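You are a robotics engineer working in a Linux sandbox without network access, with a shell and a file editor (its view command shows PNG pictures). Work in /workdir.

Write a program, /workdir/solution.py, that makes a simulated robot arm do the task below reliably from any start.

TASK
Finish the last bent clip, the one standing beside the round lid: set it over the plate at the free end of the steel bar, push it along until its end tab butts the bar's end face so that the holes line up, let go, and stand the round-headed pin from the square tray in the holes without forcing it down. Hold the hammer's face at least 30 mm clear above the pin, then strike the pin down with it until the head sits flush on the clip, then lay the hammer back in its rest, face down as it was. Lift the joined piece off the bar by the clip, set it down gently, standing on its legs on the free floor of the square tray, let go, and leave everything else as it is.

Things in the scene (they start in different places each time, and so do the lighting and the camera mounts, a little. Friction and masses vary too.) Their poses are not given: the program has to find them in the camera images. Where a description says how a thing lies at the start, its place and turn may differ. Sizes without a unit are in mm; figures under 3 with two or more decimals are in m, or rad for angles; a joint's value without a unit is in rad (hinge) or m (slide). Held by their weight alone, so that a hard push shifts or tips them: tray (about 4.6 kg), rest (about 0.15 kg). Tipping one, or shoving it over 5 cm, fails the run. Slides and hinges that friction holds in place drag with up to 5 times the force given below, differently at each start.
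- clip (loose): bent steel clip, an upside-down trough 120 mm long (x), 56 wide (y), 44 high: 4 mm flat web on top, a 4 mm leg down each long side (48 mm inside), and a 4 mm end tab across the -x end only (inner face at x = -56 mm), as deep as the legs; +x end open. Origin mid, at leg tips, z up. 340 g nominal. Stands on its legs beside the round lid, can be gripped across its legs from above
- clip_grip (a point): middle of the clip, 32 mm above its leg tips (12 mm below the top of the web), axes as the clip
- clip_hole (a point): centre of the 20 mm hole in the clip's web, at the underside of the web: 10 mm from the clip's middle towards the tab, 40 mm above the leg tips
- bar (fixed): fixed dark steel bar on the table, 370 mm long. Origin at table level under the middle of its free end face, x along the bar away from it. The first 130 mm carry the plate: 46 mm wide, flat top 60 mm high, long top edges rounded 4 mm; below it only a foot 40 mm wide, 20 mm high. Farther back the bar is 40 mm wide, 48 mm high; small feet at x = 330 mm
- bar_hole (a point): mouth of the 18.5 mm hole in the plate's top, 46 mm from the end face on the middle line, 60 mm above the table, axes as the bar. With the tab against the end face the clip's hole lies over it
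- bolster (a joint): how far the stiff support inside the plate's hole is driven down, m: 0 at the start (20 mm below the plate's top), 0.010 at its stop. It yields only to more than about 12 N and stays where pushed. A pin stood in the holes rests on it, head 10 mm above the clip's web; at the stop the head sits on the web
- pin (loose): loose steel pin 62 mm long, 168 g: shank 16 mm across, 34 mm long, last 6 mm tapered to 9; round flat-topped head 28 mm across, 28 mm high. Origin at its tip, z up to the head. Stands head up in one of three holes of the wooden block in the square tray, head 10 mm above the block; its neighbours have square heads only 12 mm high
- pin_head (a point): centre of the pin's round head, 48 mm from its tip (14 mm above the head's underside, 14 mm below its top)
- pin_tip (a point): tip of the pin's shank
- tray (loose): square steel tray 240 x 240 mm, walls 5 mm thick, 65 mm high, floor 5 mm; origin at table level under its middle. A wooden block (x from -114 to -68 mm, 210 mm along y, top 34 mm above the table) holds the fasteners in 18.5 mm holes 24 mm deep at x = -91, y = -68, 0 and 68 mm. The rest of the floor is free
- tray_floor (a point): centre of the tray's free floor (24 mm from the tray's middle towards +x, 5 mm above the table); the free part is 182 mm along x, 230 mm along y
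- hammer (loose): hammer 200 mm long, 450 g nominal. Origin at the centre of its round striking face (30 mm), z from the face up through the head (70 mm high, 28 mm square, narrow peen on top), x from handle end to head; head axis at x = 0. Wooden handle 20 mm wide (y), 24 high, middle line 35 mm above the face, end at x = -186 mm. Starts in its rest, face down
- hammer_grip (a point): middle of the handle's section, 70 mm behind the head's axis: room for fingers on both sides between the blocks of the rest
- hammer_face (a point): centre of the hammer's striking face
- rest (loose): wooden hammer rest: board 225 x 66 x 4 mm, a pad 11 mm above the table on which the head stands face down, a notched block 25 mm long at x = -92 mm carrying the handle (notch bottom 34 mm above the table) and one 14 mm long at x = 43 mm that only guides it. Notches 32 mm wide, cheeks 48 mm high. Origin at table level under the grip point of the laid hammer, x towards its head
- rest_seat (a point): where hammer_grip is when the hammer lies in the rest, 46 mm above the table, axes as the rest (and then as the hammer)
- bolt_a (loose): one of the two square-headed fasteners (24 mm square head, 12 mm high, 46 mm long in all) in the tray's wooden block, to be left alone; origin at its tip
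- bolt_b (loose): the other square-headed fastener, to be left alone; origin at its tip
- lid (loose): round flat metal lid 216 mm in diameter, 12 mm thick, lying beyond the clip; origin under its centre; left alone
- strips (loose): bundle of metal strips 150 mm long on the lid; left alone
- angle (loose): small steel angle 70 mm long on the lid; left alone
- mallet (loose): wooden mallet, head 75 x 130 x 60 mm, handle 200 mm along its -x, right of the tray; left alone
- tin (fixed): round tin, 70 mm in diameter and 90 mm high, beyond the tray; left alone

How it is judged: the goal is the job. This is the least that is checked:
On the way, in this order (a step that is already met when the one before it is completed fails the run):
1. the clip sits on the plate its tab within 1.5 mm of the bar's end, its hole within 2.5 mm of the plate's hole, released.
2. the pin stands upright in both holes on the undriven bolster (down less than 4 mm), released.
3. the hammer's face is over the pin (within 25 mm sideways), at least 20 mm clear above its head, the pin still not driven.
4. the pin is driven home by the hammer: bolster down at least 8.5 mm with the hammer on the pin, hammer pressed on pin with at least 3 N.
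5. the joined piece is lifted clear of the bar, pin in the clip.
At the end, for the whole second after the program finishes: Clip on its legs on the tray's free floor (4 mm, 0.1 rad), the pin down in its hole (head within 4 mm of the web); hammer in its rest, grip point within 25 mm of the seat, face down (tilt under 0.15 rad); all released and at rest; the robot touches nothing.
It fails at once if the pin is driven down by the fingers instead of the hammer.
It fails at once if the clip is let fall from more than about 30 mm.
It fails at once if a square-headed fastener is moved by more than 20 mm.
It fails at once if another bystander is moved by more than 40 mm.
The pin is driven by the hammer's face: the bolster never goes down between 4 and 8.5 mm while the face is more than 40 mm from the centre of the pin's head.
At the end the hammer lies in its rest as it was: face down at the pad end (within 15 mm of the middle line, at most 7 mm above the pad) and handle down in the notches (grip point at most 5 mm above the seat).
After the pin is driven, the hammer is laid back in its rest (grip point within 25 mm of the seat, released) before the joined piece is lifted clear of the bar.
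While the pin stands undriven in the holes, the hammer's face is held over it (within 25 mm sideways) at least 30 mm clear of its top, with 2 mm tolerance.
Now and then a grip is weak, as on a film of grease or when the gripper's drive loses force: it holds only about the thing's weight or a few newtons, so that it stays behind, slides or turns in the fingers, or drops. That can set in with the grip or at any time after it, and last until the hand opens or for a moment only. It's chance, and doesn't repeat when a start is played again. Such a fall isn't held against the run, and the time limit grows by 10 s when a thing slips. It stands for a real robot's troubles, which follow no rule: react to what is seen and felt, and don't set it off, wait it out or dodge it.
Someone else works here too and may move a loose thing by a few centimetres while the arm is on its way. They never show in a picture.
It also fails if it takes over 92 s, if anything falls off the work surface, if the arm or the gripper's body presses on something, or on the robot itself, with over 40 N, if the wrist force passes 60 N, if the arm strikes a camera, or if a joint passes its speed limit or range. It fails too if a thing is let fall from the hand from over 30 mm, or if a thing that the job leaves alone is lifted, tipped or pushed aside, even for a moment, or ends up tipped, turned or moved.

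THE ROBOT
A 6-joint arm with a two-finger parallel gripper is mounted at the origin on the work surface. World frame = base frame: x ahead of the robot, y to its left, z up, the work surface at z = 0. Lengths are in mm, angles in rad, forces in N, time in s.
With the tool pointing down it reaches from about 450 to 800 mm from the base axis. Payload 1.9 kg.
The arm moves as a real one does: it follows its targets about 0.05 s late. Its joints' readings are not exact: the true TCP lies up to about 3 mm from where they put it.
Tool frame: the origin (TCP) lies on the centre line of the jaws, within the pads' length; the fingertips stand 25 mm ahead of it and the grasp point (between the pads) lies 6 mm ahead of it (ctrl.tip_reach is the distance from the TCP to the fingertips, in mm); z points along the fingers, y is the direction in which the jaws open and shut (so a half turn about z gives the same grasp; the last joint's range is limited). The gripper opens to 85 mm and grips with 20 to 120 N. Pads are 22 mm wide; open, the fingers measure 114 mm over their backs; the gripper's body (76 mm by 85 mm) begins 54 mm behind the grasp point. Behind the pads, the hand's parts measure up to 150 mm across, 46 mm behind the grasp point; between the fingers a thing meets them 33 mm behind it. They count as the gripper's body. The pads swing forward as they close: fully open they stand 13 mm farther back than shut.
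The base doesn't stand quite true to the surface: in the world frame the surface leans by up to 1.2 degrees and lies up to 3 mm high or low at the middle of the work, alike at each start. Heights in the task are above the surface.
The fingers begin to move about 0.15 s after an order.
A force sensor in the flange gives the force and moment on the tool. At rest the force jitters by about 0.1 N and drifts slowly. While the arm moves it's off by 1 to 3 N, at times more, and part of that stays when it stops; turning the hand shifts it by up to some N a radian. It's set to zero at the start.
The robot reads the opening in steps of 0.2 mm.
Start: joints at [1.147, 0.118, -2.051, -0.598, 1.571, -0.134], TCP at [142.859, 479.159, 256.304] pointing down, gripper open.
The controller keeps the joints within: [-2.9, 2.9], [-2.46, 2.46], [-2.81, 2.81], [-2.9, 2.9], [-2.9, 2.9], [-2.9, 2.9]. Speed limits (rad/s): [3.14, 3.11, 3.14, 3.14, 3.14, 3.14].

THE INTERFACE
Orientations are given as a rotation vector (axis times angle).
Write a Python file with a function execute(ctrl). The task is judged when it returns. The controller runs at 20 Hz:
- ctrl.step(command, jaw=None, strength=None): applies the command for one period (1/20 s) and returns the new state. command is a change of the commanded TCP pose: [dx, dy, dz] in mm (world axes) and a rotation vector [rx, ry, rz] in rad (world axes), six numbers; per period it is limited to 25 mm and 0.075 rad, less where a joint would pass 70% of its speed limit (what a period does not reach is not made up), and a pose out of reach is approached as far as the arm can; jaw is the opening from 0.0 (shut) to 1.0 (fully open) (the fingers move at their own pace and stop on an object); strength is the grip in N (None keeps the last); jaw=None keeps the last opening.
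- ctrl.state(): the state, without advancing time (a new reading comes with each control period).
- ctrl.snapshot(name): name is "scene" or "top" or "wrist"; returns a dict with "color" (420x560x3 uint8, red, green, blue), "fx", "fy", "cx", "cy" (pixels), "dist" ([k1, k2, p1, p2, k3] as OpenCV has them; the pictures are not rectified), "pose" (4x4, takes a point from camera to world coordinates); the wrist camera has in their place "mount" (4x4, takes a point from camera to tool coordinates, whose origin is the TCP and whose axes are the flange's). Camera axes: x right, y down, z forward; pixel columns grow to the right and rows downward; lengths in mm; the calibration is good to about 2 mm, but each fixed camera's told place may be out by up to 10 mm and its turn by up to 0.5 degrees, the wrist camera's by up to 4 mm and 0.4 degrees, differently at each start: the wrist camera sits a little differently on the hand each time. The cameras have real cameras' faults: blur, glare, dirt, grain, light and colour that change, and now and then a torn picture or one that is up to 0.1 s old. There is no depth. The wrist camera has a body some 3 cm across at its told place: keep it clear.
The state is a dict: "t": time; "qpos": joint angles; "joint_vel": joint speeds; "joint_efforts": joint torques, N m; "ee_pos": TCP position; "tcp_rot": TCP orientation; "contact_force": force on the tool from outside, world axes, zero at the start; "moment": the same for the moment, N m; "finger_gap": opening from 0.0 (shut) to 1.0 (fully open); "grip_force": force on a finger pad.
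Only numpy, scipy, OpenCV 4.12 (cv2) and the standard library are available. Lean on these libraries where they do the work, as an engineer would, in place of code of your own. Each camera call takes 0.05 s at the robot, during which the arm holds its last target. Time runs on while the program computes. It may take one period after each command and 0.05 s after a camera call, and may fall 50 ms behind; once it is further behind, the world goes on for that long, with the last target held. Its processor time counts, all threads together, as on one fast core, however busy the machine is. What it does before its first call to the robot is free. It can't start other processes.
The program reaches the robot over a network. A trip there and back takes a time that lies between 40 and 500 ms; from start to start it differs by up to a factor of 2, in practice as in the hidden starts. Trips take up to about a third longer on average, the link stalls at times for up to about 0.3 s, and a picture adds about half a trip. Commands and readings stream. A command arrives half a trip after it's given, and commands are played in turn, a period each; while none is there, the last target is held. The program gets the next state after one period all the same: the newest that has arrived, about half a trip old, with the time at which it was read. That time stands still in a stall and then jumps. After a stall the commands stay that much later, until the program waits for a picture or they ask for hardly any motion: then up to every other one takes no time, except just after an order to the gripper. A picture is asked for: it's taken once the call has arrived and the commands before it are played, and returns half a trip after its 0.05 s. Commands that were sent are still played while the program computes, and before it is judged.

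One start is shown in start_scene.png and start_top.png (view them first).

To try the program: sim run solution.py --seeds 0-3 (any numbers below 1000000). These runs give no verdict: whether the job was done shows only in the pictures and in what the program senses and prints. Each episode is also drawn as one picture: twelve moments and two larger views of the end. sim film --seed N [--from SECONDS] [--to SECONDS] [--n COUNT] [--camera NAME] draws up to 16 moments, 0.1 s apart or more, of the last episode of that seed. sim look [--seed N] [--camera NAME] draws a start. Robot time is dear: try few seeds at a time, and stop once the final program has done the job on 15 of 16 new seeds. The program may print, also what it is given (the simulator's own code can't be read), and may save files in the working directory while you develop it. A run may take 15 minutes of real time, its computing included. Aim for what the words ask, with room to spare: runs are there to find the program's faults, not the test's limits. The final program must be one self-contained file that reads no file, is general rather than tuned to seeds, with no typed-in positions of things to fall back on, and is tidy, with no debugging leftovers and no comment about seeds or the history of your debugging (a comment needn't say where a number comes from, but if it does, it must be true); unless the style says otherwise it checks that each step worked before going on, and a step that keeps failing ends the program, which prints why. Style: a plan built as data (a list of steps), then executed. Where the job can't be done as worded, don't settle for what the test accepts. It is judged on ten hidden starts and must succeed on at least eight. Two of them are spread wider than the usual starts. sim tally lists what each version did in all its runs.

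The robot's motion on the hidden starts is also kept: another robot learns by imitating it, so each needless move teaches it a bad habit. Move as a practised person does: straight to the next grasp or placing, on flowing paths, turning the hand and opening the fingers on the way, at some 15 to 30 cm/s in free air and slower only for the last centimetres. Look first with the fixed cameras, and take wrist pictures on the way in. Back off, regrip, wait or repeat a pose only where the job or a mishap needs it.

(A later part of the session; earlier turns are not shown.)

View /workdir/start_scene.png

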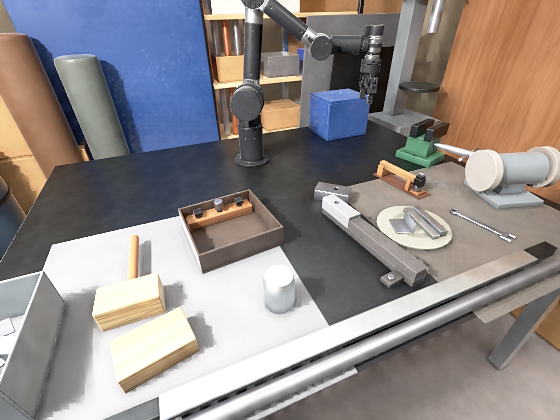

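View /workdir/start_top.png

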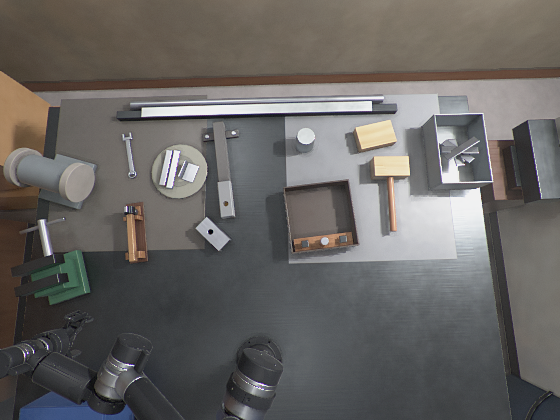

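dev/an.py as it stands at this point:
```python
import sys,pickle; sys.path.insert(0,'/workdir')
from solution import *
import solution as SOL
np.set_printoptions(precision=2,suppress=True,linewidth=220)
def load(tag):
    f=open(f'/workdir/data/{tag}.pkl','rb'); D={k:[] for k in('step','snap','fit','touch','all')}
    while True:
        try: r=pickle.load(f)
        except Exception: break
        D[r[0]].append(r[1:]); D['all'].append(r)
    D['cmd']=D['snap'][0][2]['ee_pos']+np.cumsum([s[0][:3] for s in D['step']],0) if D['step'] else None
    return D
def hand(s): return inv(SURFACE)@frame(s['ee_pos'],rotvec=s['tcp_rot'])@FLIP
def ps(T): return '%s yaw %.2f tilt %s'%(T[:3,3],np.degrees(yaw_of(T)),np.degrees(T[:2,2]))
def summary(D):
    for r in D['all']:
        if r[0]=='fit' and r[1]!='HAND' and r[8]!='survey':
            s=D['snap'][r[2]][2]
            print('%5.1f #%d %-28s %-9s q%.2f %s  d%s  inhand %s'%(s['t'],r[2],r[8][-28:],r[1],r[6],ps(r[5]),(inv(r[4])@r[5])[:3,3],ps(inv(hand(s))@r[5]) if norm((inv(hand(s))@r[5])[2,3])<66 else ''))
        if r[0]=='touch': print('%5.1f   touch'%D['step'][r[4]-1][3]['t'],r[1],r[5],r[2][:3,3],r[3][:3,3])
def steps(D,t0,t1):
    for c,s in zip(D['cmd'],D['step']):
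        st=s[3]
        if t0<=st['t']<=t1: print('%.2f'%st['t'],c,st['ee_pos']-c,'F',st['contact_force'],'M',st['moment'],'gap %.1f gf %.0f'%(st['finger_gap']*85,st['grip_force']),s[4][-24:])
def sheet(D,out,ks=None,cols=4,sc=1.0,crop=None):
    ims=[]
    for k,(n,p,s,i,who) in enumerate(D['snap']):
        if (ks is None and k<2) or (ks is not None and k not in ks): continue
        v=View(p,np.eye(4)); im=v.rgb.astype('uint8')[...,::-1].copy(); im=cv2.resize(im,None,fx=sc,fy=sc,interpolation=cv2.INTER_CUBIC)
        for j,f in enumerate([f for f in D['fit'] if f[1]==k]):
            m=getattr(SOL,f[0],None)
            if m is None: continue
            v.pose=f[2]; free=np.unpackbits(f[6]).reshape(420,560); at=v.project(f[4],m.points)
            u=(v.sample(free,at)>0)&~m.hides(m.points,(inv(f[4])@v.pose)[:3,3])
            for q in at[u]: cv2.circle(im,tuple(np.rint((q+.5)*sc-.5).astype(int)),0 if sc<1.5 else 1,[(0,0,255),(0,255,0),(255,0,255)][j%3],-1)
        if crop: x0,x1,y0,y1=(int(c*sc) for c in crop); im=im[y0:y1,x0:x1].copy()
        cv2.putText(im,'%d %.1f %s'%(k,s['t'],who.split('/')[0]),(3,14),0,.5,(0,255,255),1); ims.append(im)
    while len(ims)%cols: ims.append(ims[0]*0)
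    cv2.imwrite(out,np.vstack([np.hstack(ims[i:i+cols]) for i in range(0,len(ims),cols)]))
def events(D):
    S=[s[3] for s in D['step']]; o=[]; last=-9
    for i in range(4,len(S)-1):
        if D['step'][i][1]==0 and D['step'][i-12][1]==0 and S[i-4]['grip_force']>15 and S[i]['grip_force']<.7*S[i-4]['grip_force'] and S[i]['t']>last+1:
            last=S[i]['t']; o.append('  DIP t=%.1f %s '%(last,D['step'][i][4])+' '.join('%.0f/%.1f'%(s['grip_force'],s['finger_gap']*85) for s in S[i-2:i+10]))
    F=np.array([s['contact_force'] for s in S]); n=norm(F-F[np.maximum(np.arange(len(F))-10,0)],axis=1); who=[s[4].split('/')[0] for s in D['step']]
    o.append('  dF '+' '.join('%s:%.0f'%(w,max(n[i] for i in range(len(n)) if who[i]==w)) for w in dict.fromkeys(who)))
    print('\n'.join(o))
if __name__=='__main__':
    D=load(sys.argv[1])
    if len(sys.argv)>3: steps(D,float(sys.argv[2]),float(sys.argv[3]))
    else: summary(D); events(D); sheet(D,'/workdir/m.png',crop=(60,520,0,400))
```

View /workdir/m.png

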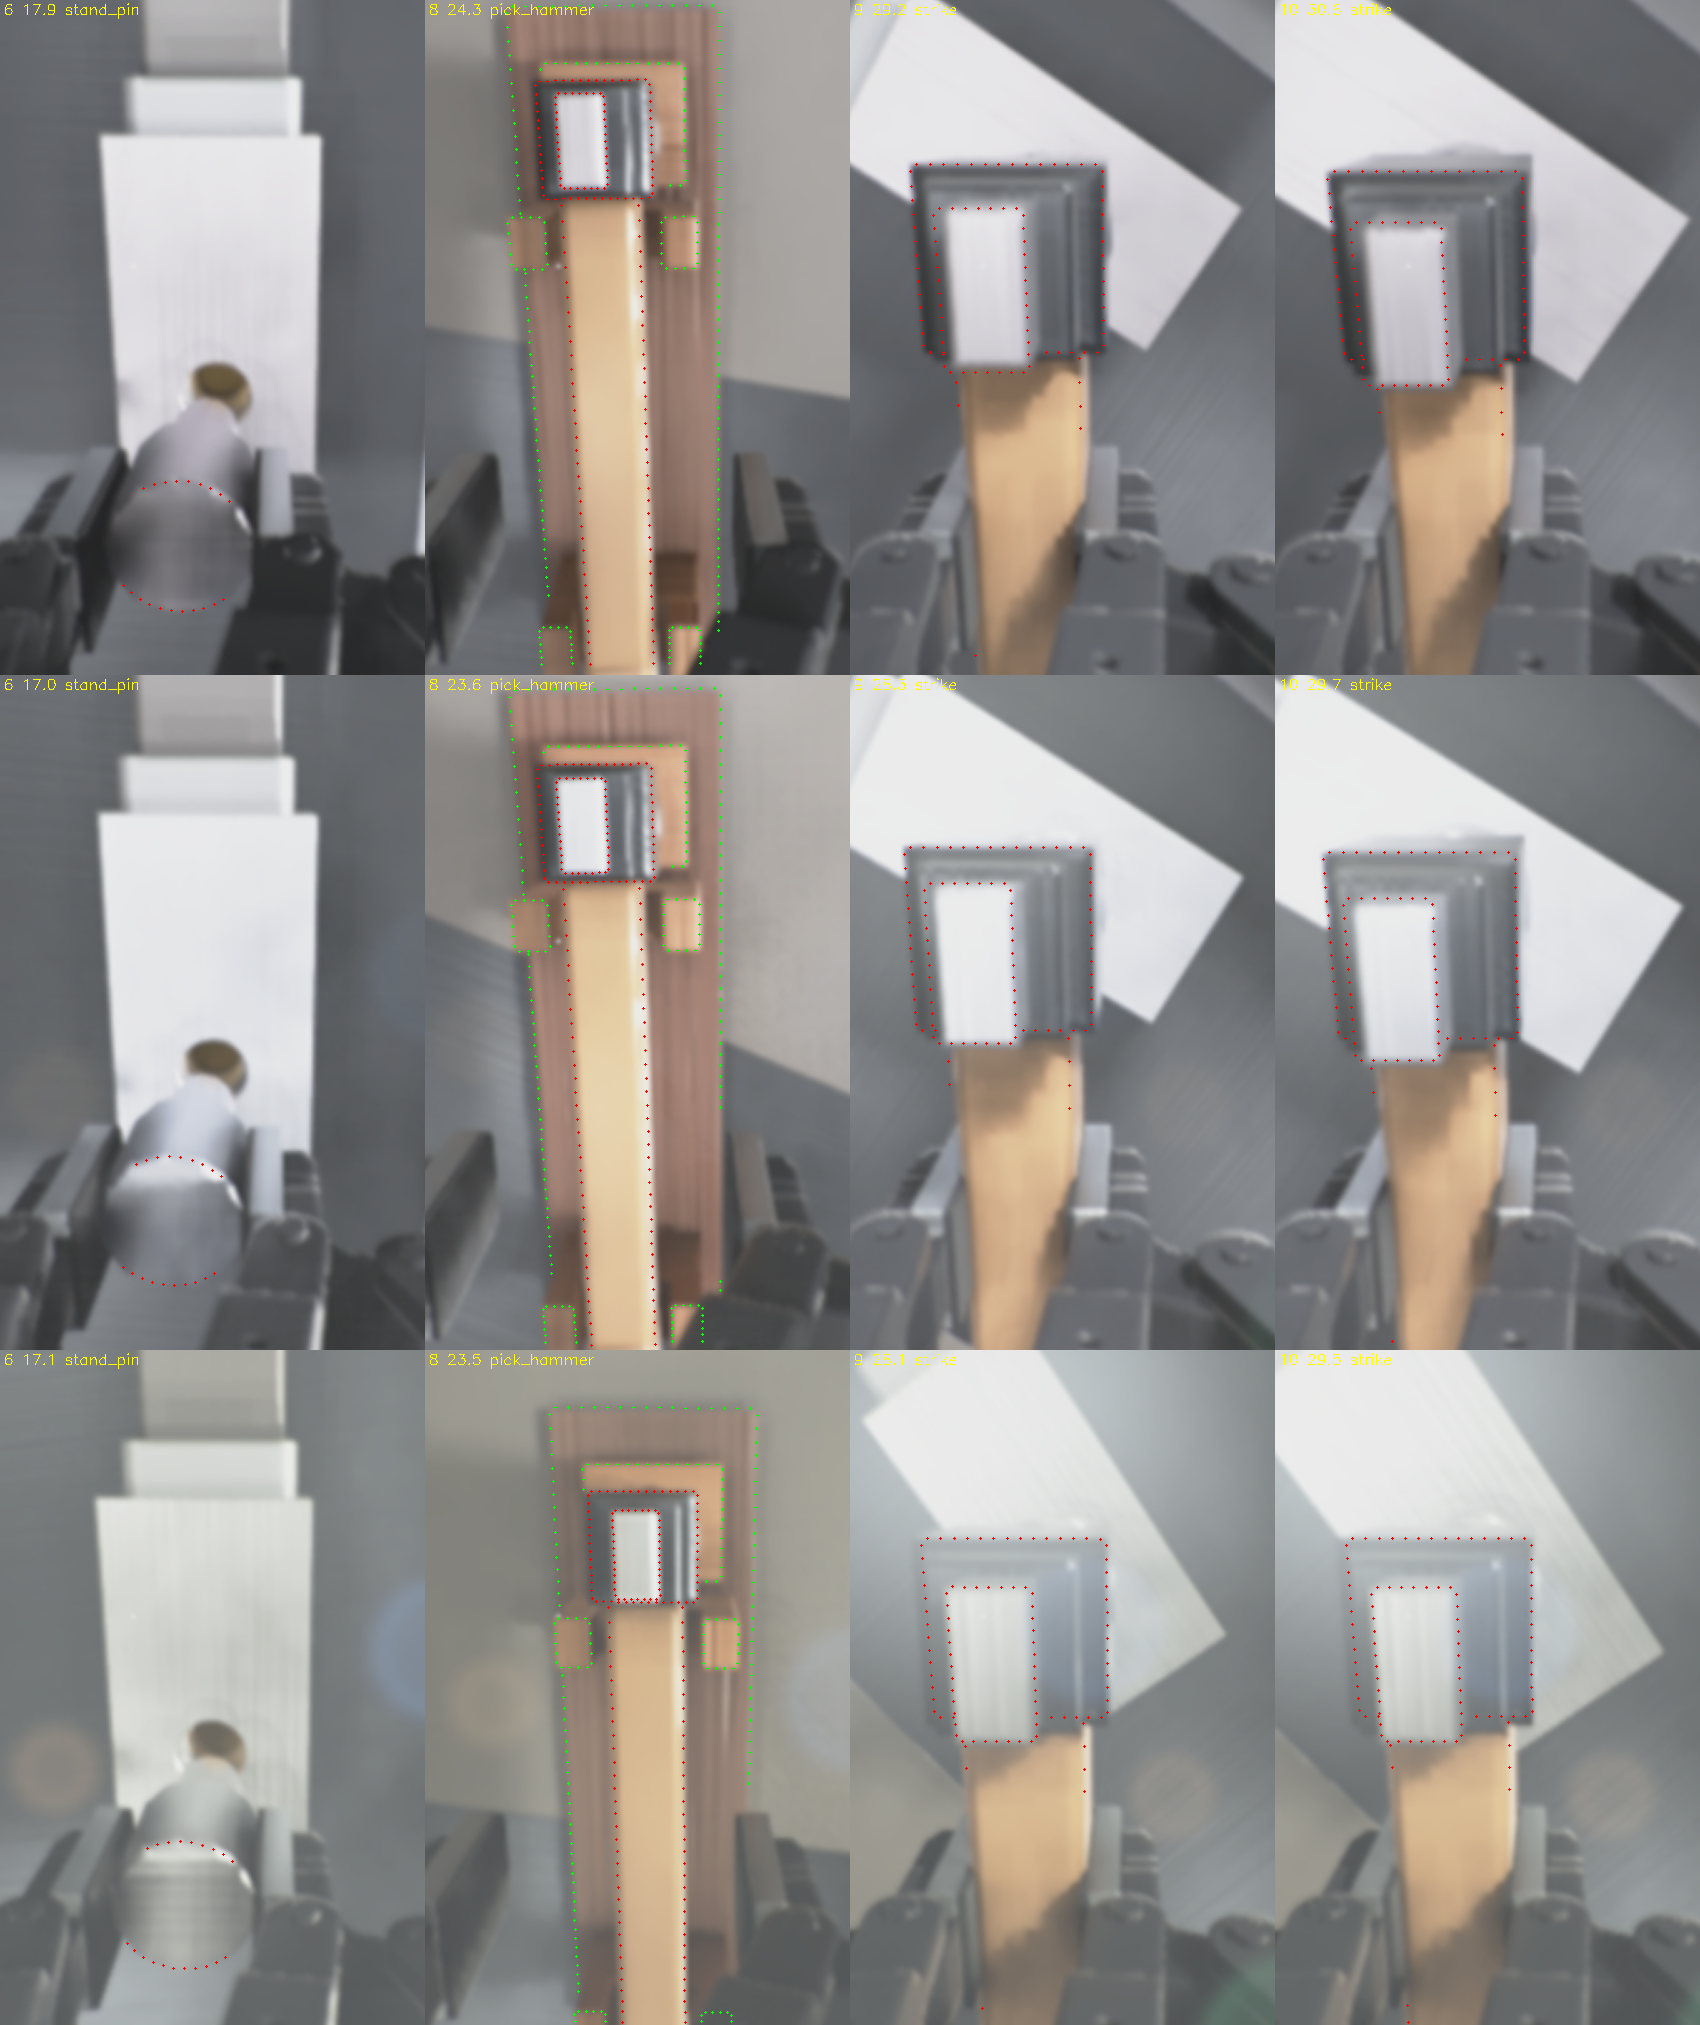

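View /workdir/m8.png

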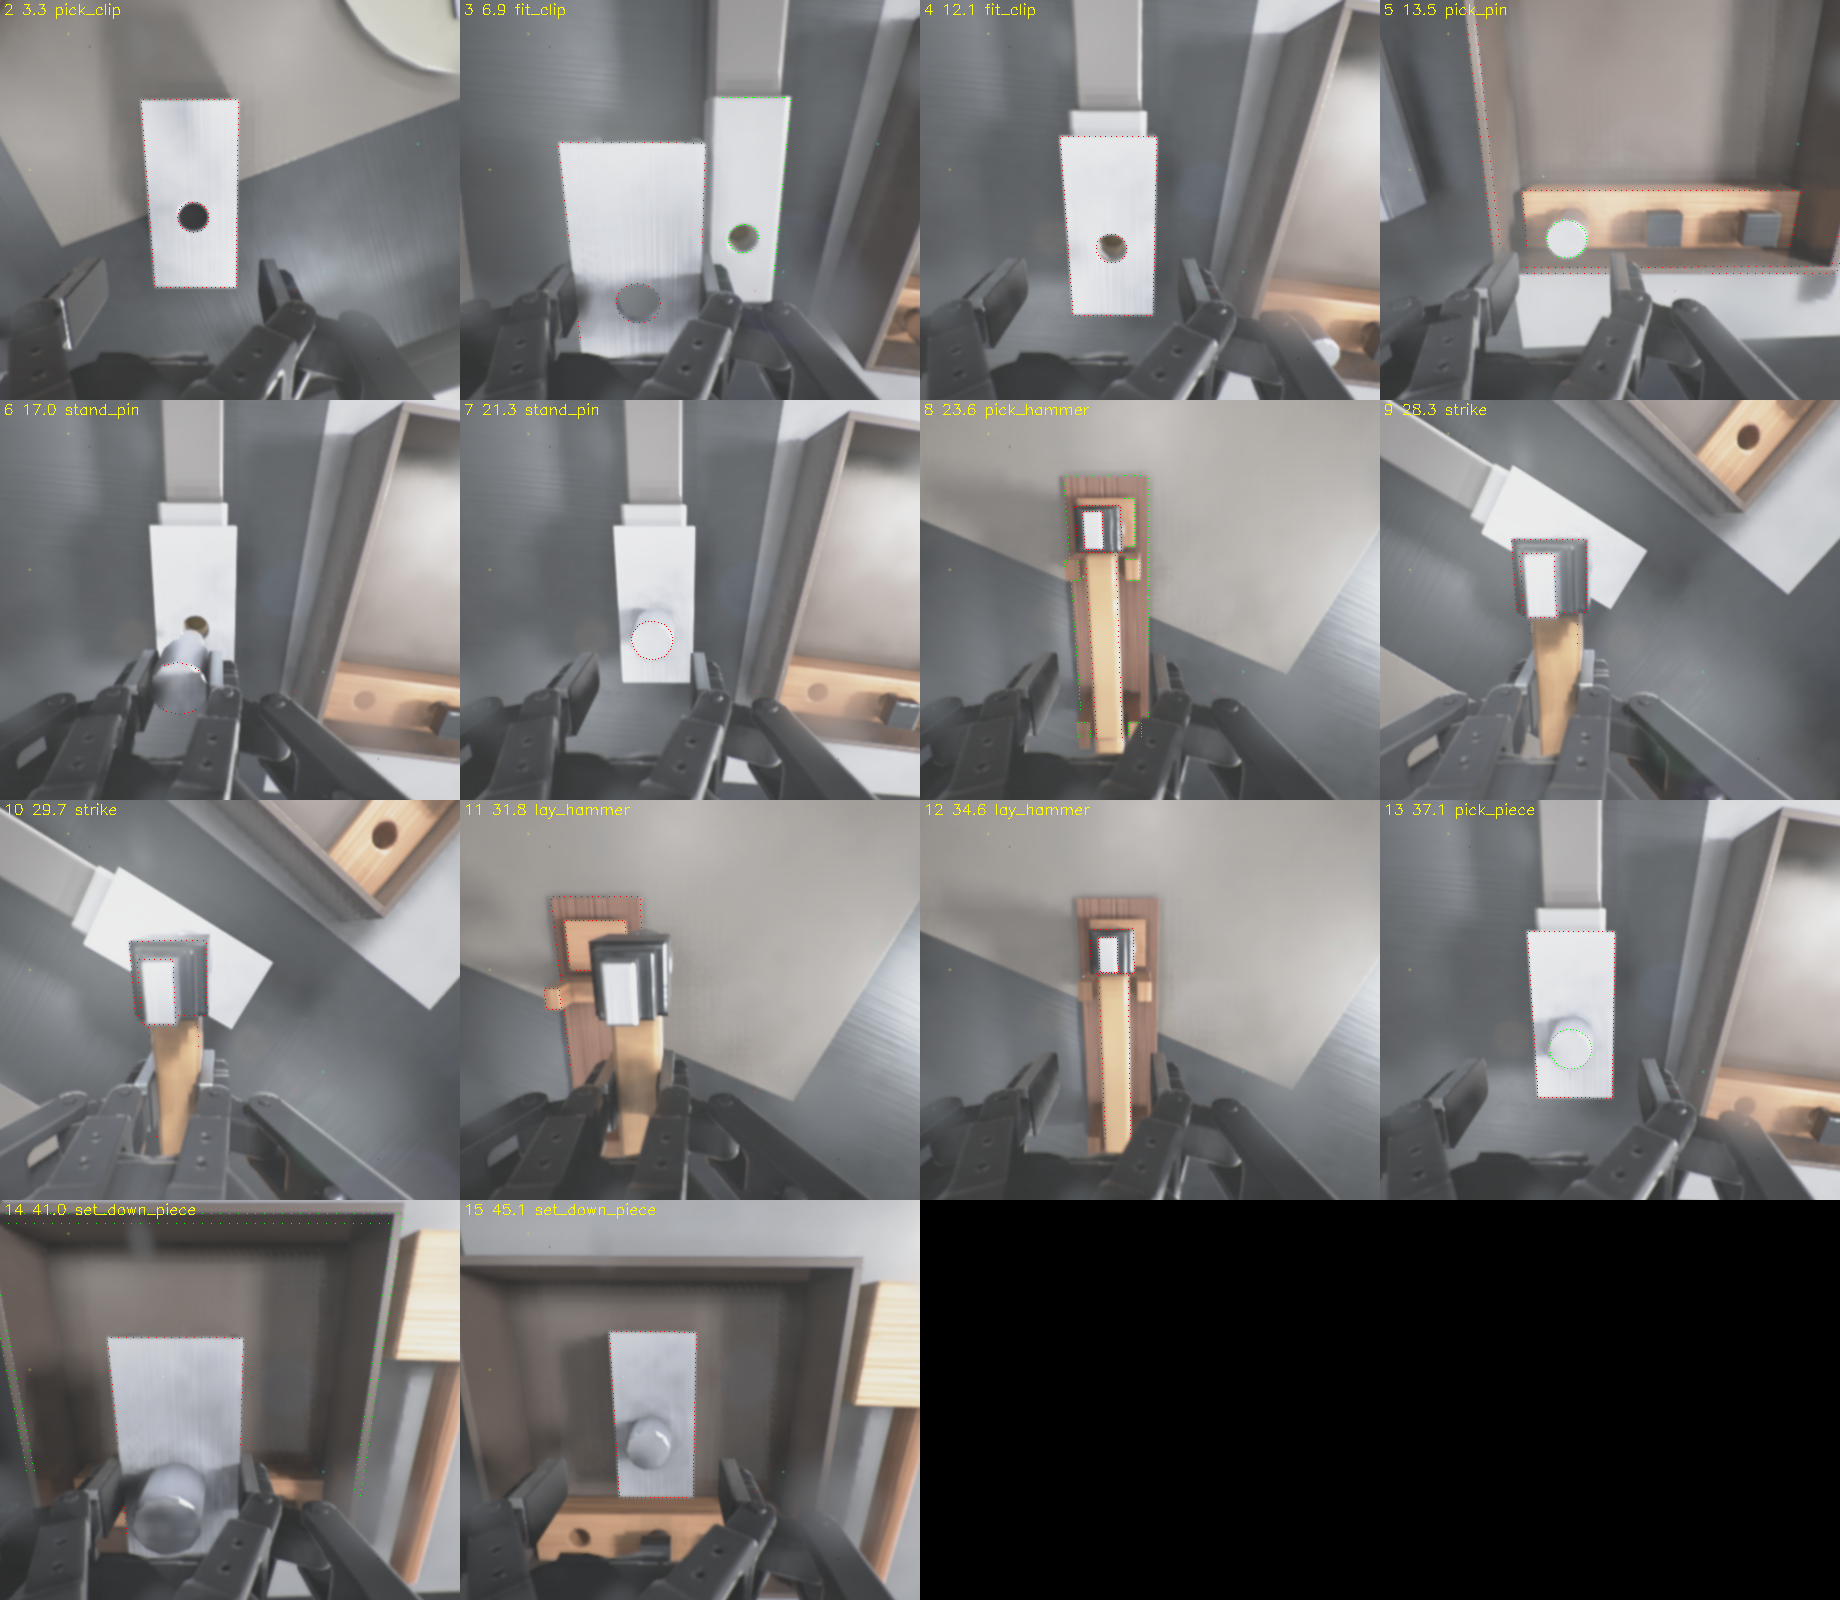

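```bash
cd /workdir; cat > dev/t6.py <<'E'
exec(open('dev/an.py').read().split('if __name__')[0])
from scipy.optimize import least_squares
obs=[]
for sd in (2,3,7,8):
    D=load('a_%d'%sd); F=D['fit']
    t=[x for x in D['touch']]; f0=D['snap'][3][2]['contact_force']; i=t[0][3]
    print(sd,'Fy',[round(float(D['step'][k][3]['contact_force'][1]-f0[1]),1) for k in range(i-30,i+20,5)])
    def V(k,f):
        v=View(D['snap'][k][1],f[2]); return v
    r=[f for f in F if f[0]=='REST' and f[1]==8][0]; H=r[4]@HAMMER_IN_REST
    obs.append((V(8,r),H,np.r_[.3,.3,.3,.002,.002,.003]))
    g=[s[3] for s in D['step'] if s[4].startswith('pick_hammer/grip')][-1]
    held=inv(hand(g))@H; held=frame((held[0,3],0,held[2,3]-.3)); print(held[:3,3])
    f=[f for f in F if f[0]=='HAMMER' and f[1]==9][0]
    obs.append((V(9,f),hand(D['snap'][9][2])@held,np.r_[.6,.2,.5,.002,.005,.003]))
def mk(p):
    return Model([*rectangle(-p[0],p[0],-p[1],p[1],p[2],BRIGHT,1,.7),*rectangle(-p[3],p[3],-p[4],p[4],p[5],ANY,1,1),line((-45,-p[6],p[7]),(-20,-p[6],p[7]),WOOD,1,1),line((-20,p[8],p[9]),(-45,p[8],p[9]),WOOD,1,1)])
p0=np.array([10,5,70,14,14,49,10,40,10,45.]); p=p0.copy(); X=np.zeros((len(obs),6))
N0=[28,14,28,14,28,28,28,28,25,25]
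def mk(p):
    E=[]; 
    for (hx,hy,z,k) in ((p[0],p[1],p[2],BRIGHT),(p[3],p[4],p[5],ANY)):
        c=[(-hx,-hy,z),(hx,-hy,z),(hx,hy,z),(-hx,hy,z)]
        E+=[line(c[i-1],c[i],k,1,norm(np.subtract(c[i-1],c[i]))/12.5) for i in range(4)]
    E+=[line((-42,-p[6],p[7]),(-24,-p[6],p[7]),WOOD,1,2),line((-24,p[8],p[9]),(-42,p[8],p[9]),WOOD,1,2)]
    return Model(E,[(-p[0],p[0],-p[1],p[1],48,p[2])])
for reach in (5,4,3,2,2):
    m=mk(p); O=[]
    for (v,T,sg),x in zip(obs,X):
        Tx=T@frame(x[:3]*sg[:3],rotvec=x[3:]*sg[3:]); u=~m.hides(m.points,(inv(Tx)@v.pose)[:3,3]); O.append((u,*trace(v,m,Tx,reach,u)))
    def res(z,full=False):
        m=mk(z[:10]); r=[(z[:10]-p0)/np.r_[1,1,.3,1,1,4,.3,6,.3,4],z[10:]]; G=[]
        for (v,T,sg),x,(u,f,n,c) in zip(obs,z[10:].reshape(-1,6),O):
            g=((v.project(T@frame(x[:3]*sg[:3],rotvec=x[3:]*sg[3:]),m.points[u])-f)*n).sum(1); a=np.full(len(u),np.nan); a[u]=g; G.append([np.nanmedian(a[k:k+12]) if u[k:k+12].any() else 0 for k in (0,12,24,36,48,60,72,84,96,103)])
            r.append(g*c/np.sqrt(1+(g/1)**2)/1.5)
        return np.array(G) if full else np.concatenate(r)
    o=least_squares(res,np.r_[p,X.ravel()]); p=o.x[:10]; X=o.x[10:].reshape(-1,6); print(p)
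print(res(o.x,True)); print(X)
E
python3 dev/t6.py;  python3 -c "
exec(open('dev/an.py').read().split('if __name__')[0])
o=[]
for s in (1,2,3,7,8):
  D=load('a_%d'%s); f=[f for f in D['fit'] if f[0]=='PIN' and f[1]==6][0]; v=View(D['snap'][6][1],f[2]); im=cv2.resize(v.rgb.astype('uint8')[200:340,190:300,::-1],None,fx=3.5,fy=3.5,interpolation=cv2.INTER_CUBIC); i2=im.copy()
  T=f[3] if s!=1 else shifted(f[3],z=-6)
  for z,r in ((62,13),(61,14),(34.5,14),(6,8),(0,4.5)):
    for q in v.project(T,circle(0,0,z,r,n=32)[0]): cv2.circle(i2,tuple(np.rint((q-[190,200]+.5)*3.5-.5).astype(int)),1,(0,0,255),-1)
  o.append(np.vstack([im,i2]))
cv2.imwrite('m.png',np.hstack(o))"
```

View /workdir/m.png

```text
2 Fy [0.3, 0.1, -0.2, 0.8, 0.7, -0.3, -0.2, -0.2, 0.4, -4.2]
[ 51.37   0.   -41.03]
3 Fy [-0.6, -1.1, -0.1, -0.8, 0.1, 0.1, -1.0, -2.3, -0.6, 0.0]
[ 51.46   0.   -43.29]
7 Fy [-0.2, 0.2, -0.7, 0.7, 1.5, -0.4, -0.3, -0.4, -0.1, -0.3]
[ 51.17   0.   -44.17]
8 Fy [-1.3, -0.6, 3.2, 5.0, 5.1, 7.4, 9.9, 10.4, 9.0, 9.0]
[ 51.22   0.   -44.55]
[10.07  5.18 69.83 14.02 13.99 52.17  9.9  43.29  9.9  45.27]
[10.1   5.22 69.79 14.   13.98 52.37  9.89 43.4   9.91 45.41]
[10.1   5.26 69.76 13.99 13.97 52.47  9.89 43.69  9.91 45.52]
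[10.12  5.29 69.74 14.   13.95 52.59  9.88 43.92  9.91 45.63]
[10.13  5.35 69.7  13.98 13.94 52.78  9.86 44.22  9.91 45.79]
[[ 0.04  0.11 -0.18 -0.32  0.57 -0.05  0.86  0.39  1.21 -0.2 ]
 [ 0.36  0.92  2.08 -0.16 -0.22 -0.02  0.09  0.13 -0.4  -0.07]
 [-0.17 -0.02 -0.13 -0.37  0.16 -0.08 -0.11  0.12  1.91 -0.99]
 [-0.03  1.26 -0.36 -0.54 -0.5  -0.39 -0.16 -0.01  1.37  1.05]
 [-0.36 -0.15 -0.01 -0.25  0.53 -0.33  0.03  0.6   1.46 -0.94]
 [-0.33  1.33  0.04  0.07 -0.58 -0.06 -0.14 -0.11 -0.12  0.16]
 [ 0.1   0.26  0.04 -0.02  0.12  0.02  0.1   0.4   1.01 -0.6 ]
 [ 0.05  1.51  1.83  0.01 -0.32 -0.25 -0.01 -0.02  0.05  0.04]]
[[-0.09 -0.76  0.02  0.38 -0.1   0.1 ]
 [ 0.06 -0.31  0.15  0.35 -0.16  0.  ]
 [-0.18 -0.87 -0.2   0.37 -0.08  0.21]
 [ 0.5  -0.98 -0.82  0.78  0.24 -0.27]
 [ 0.34 -0.15 -0.03  0.07  0.2   0.2 ]
 [ 1.28  0.26 -0.42 -0.05  0.75 -0.16]
 [ 0.02 -0.24  0.06  0.12 -0.04  0.14]
 [ 0.7   0.24 -0.16 -0.03  0.39  0.01]]
```

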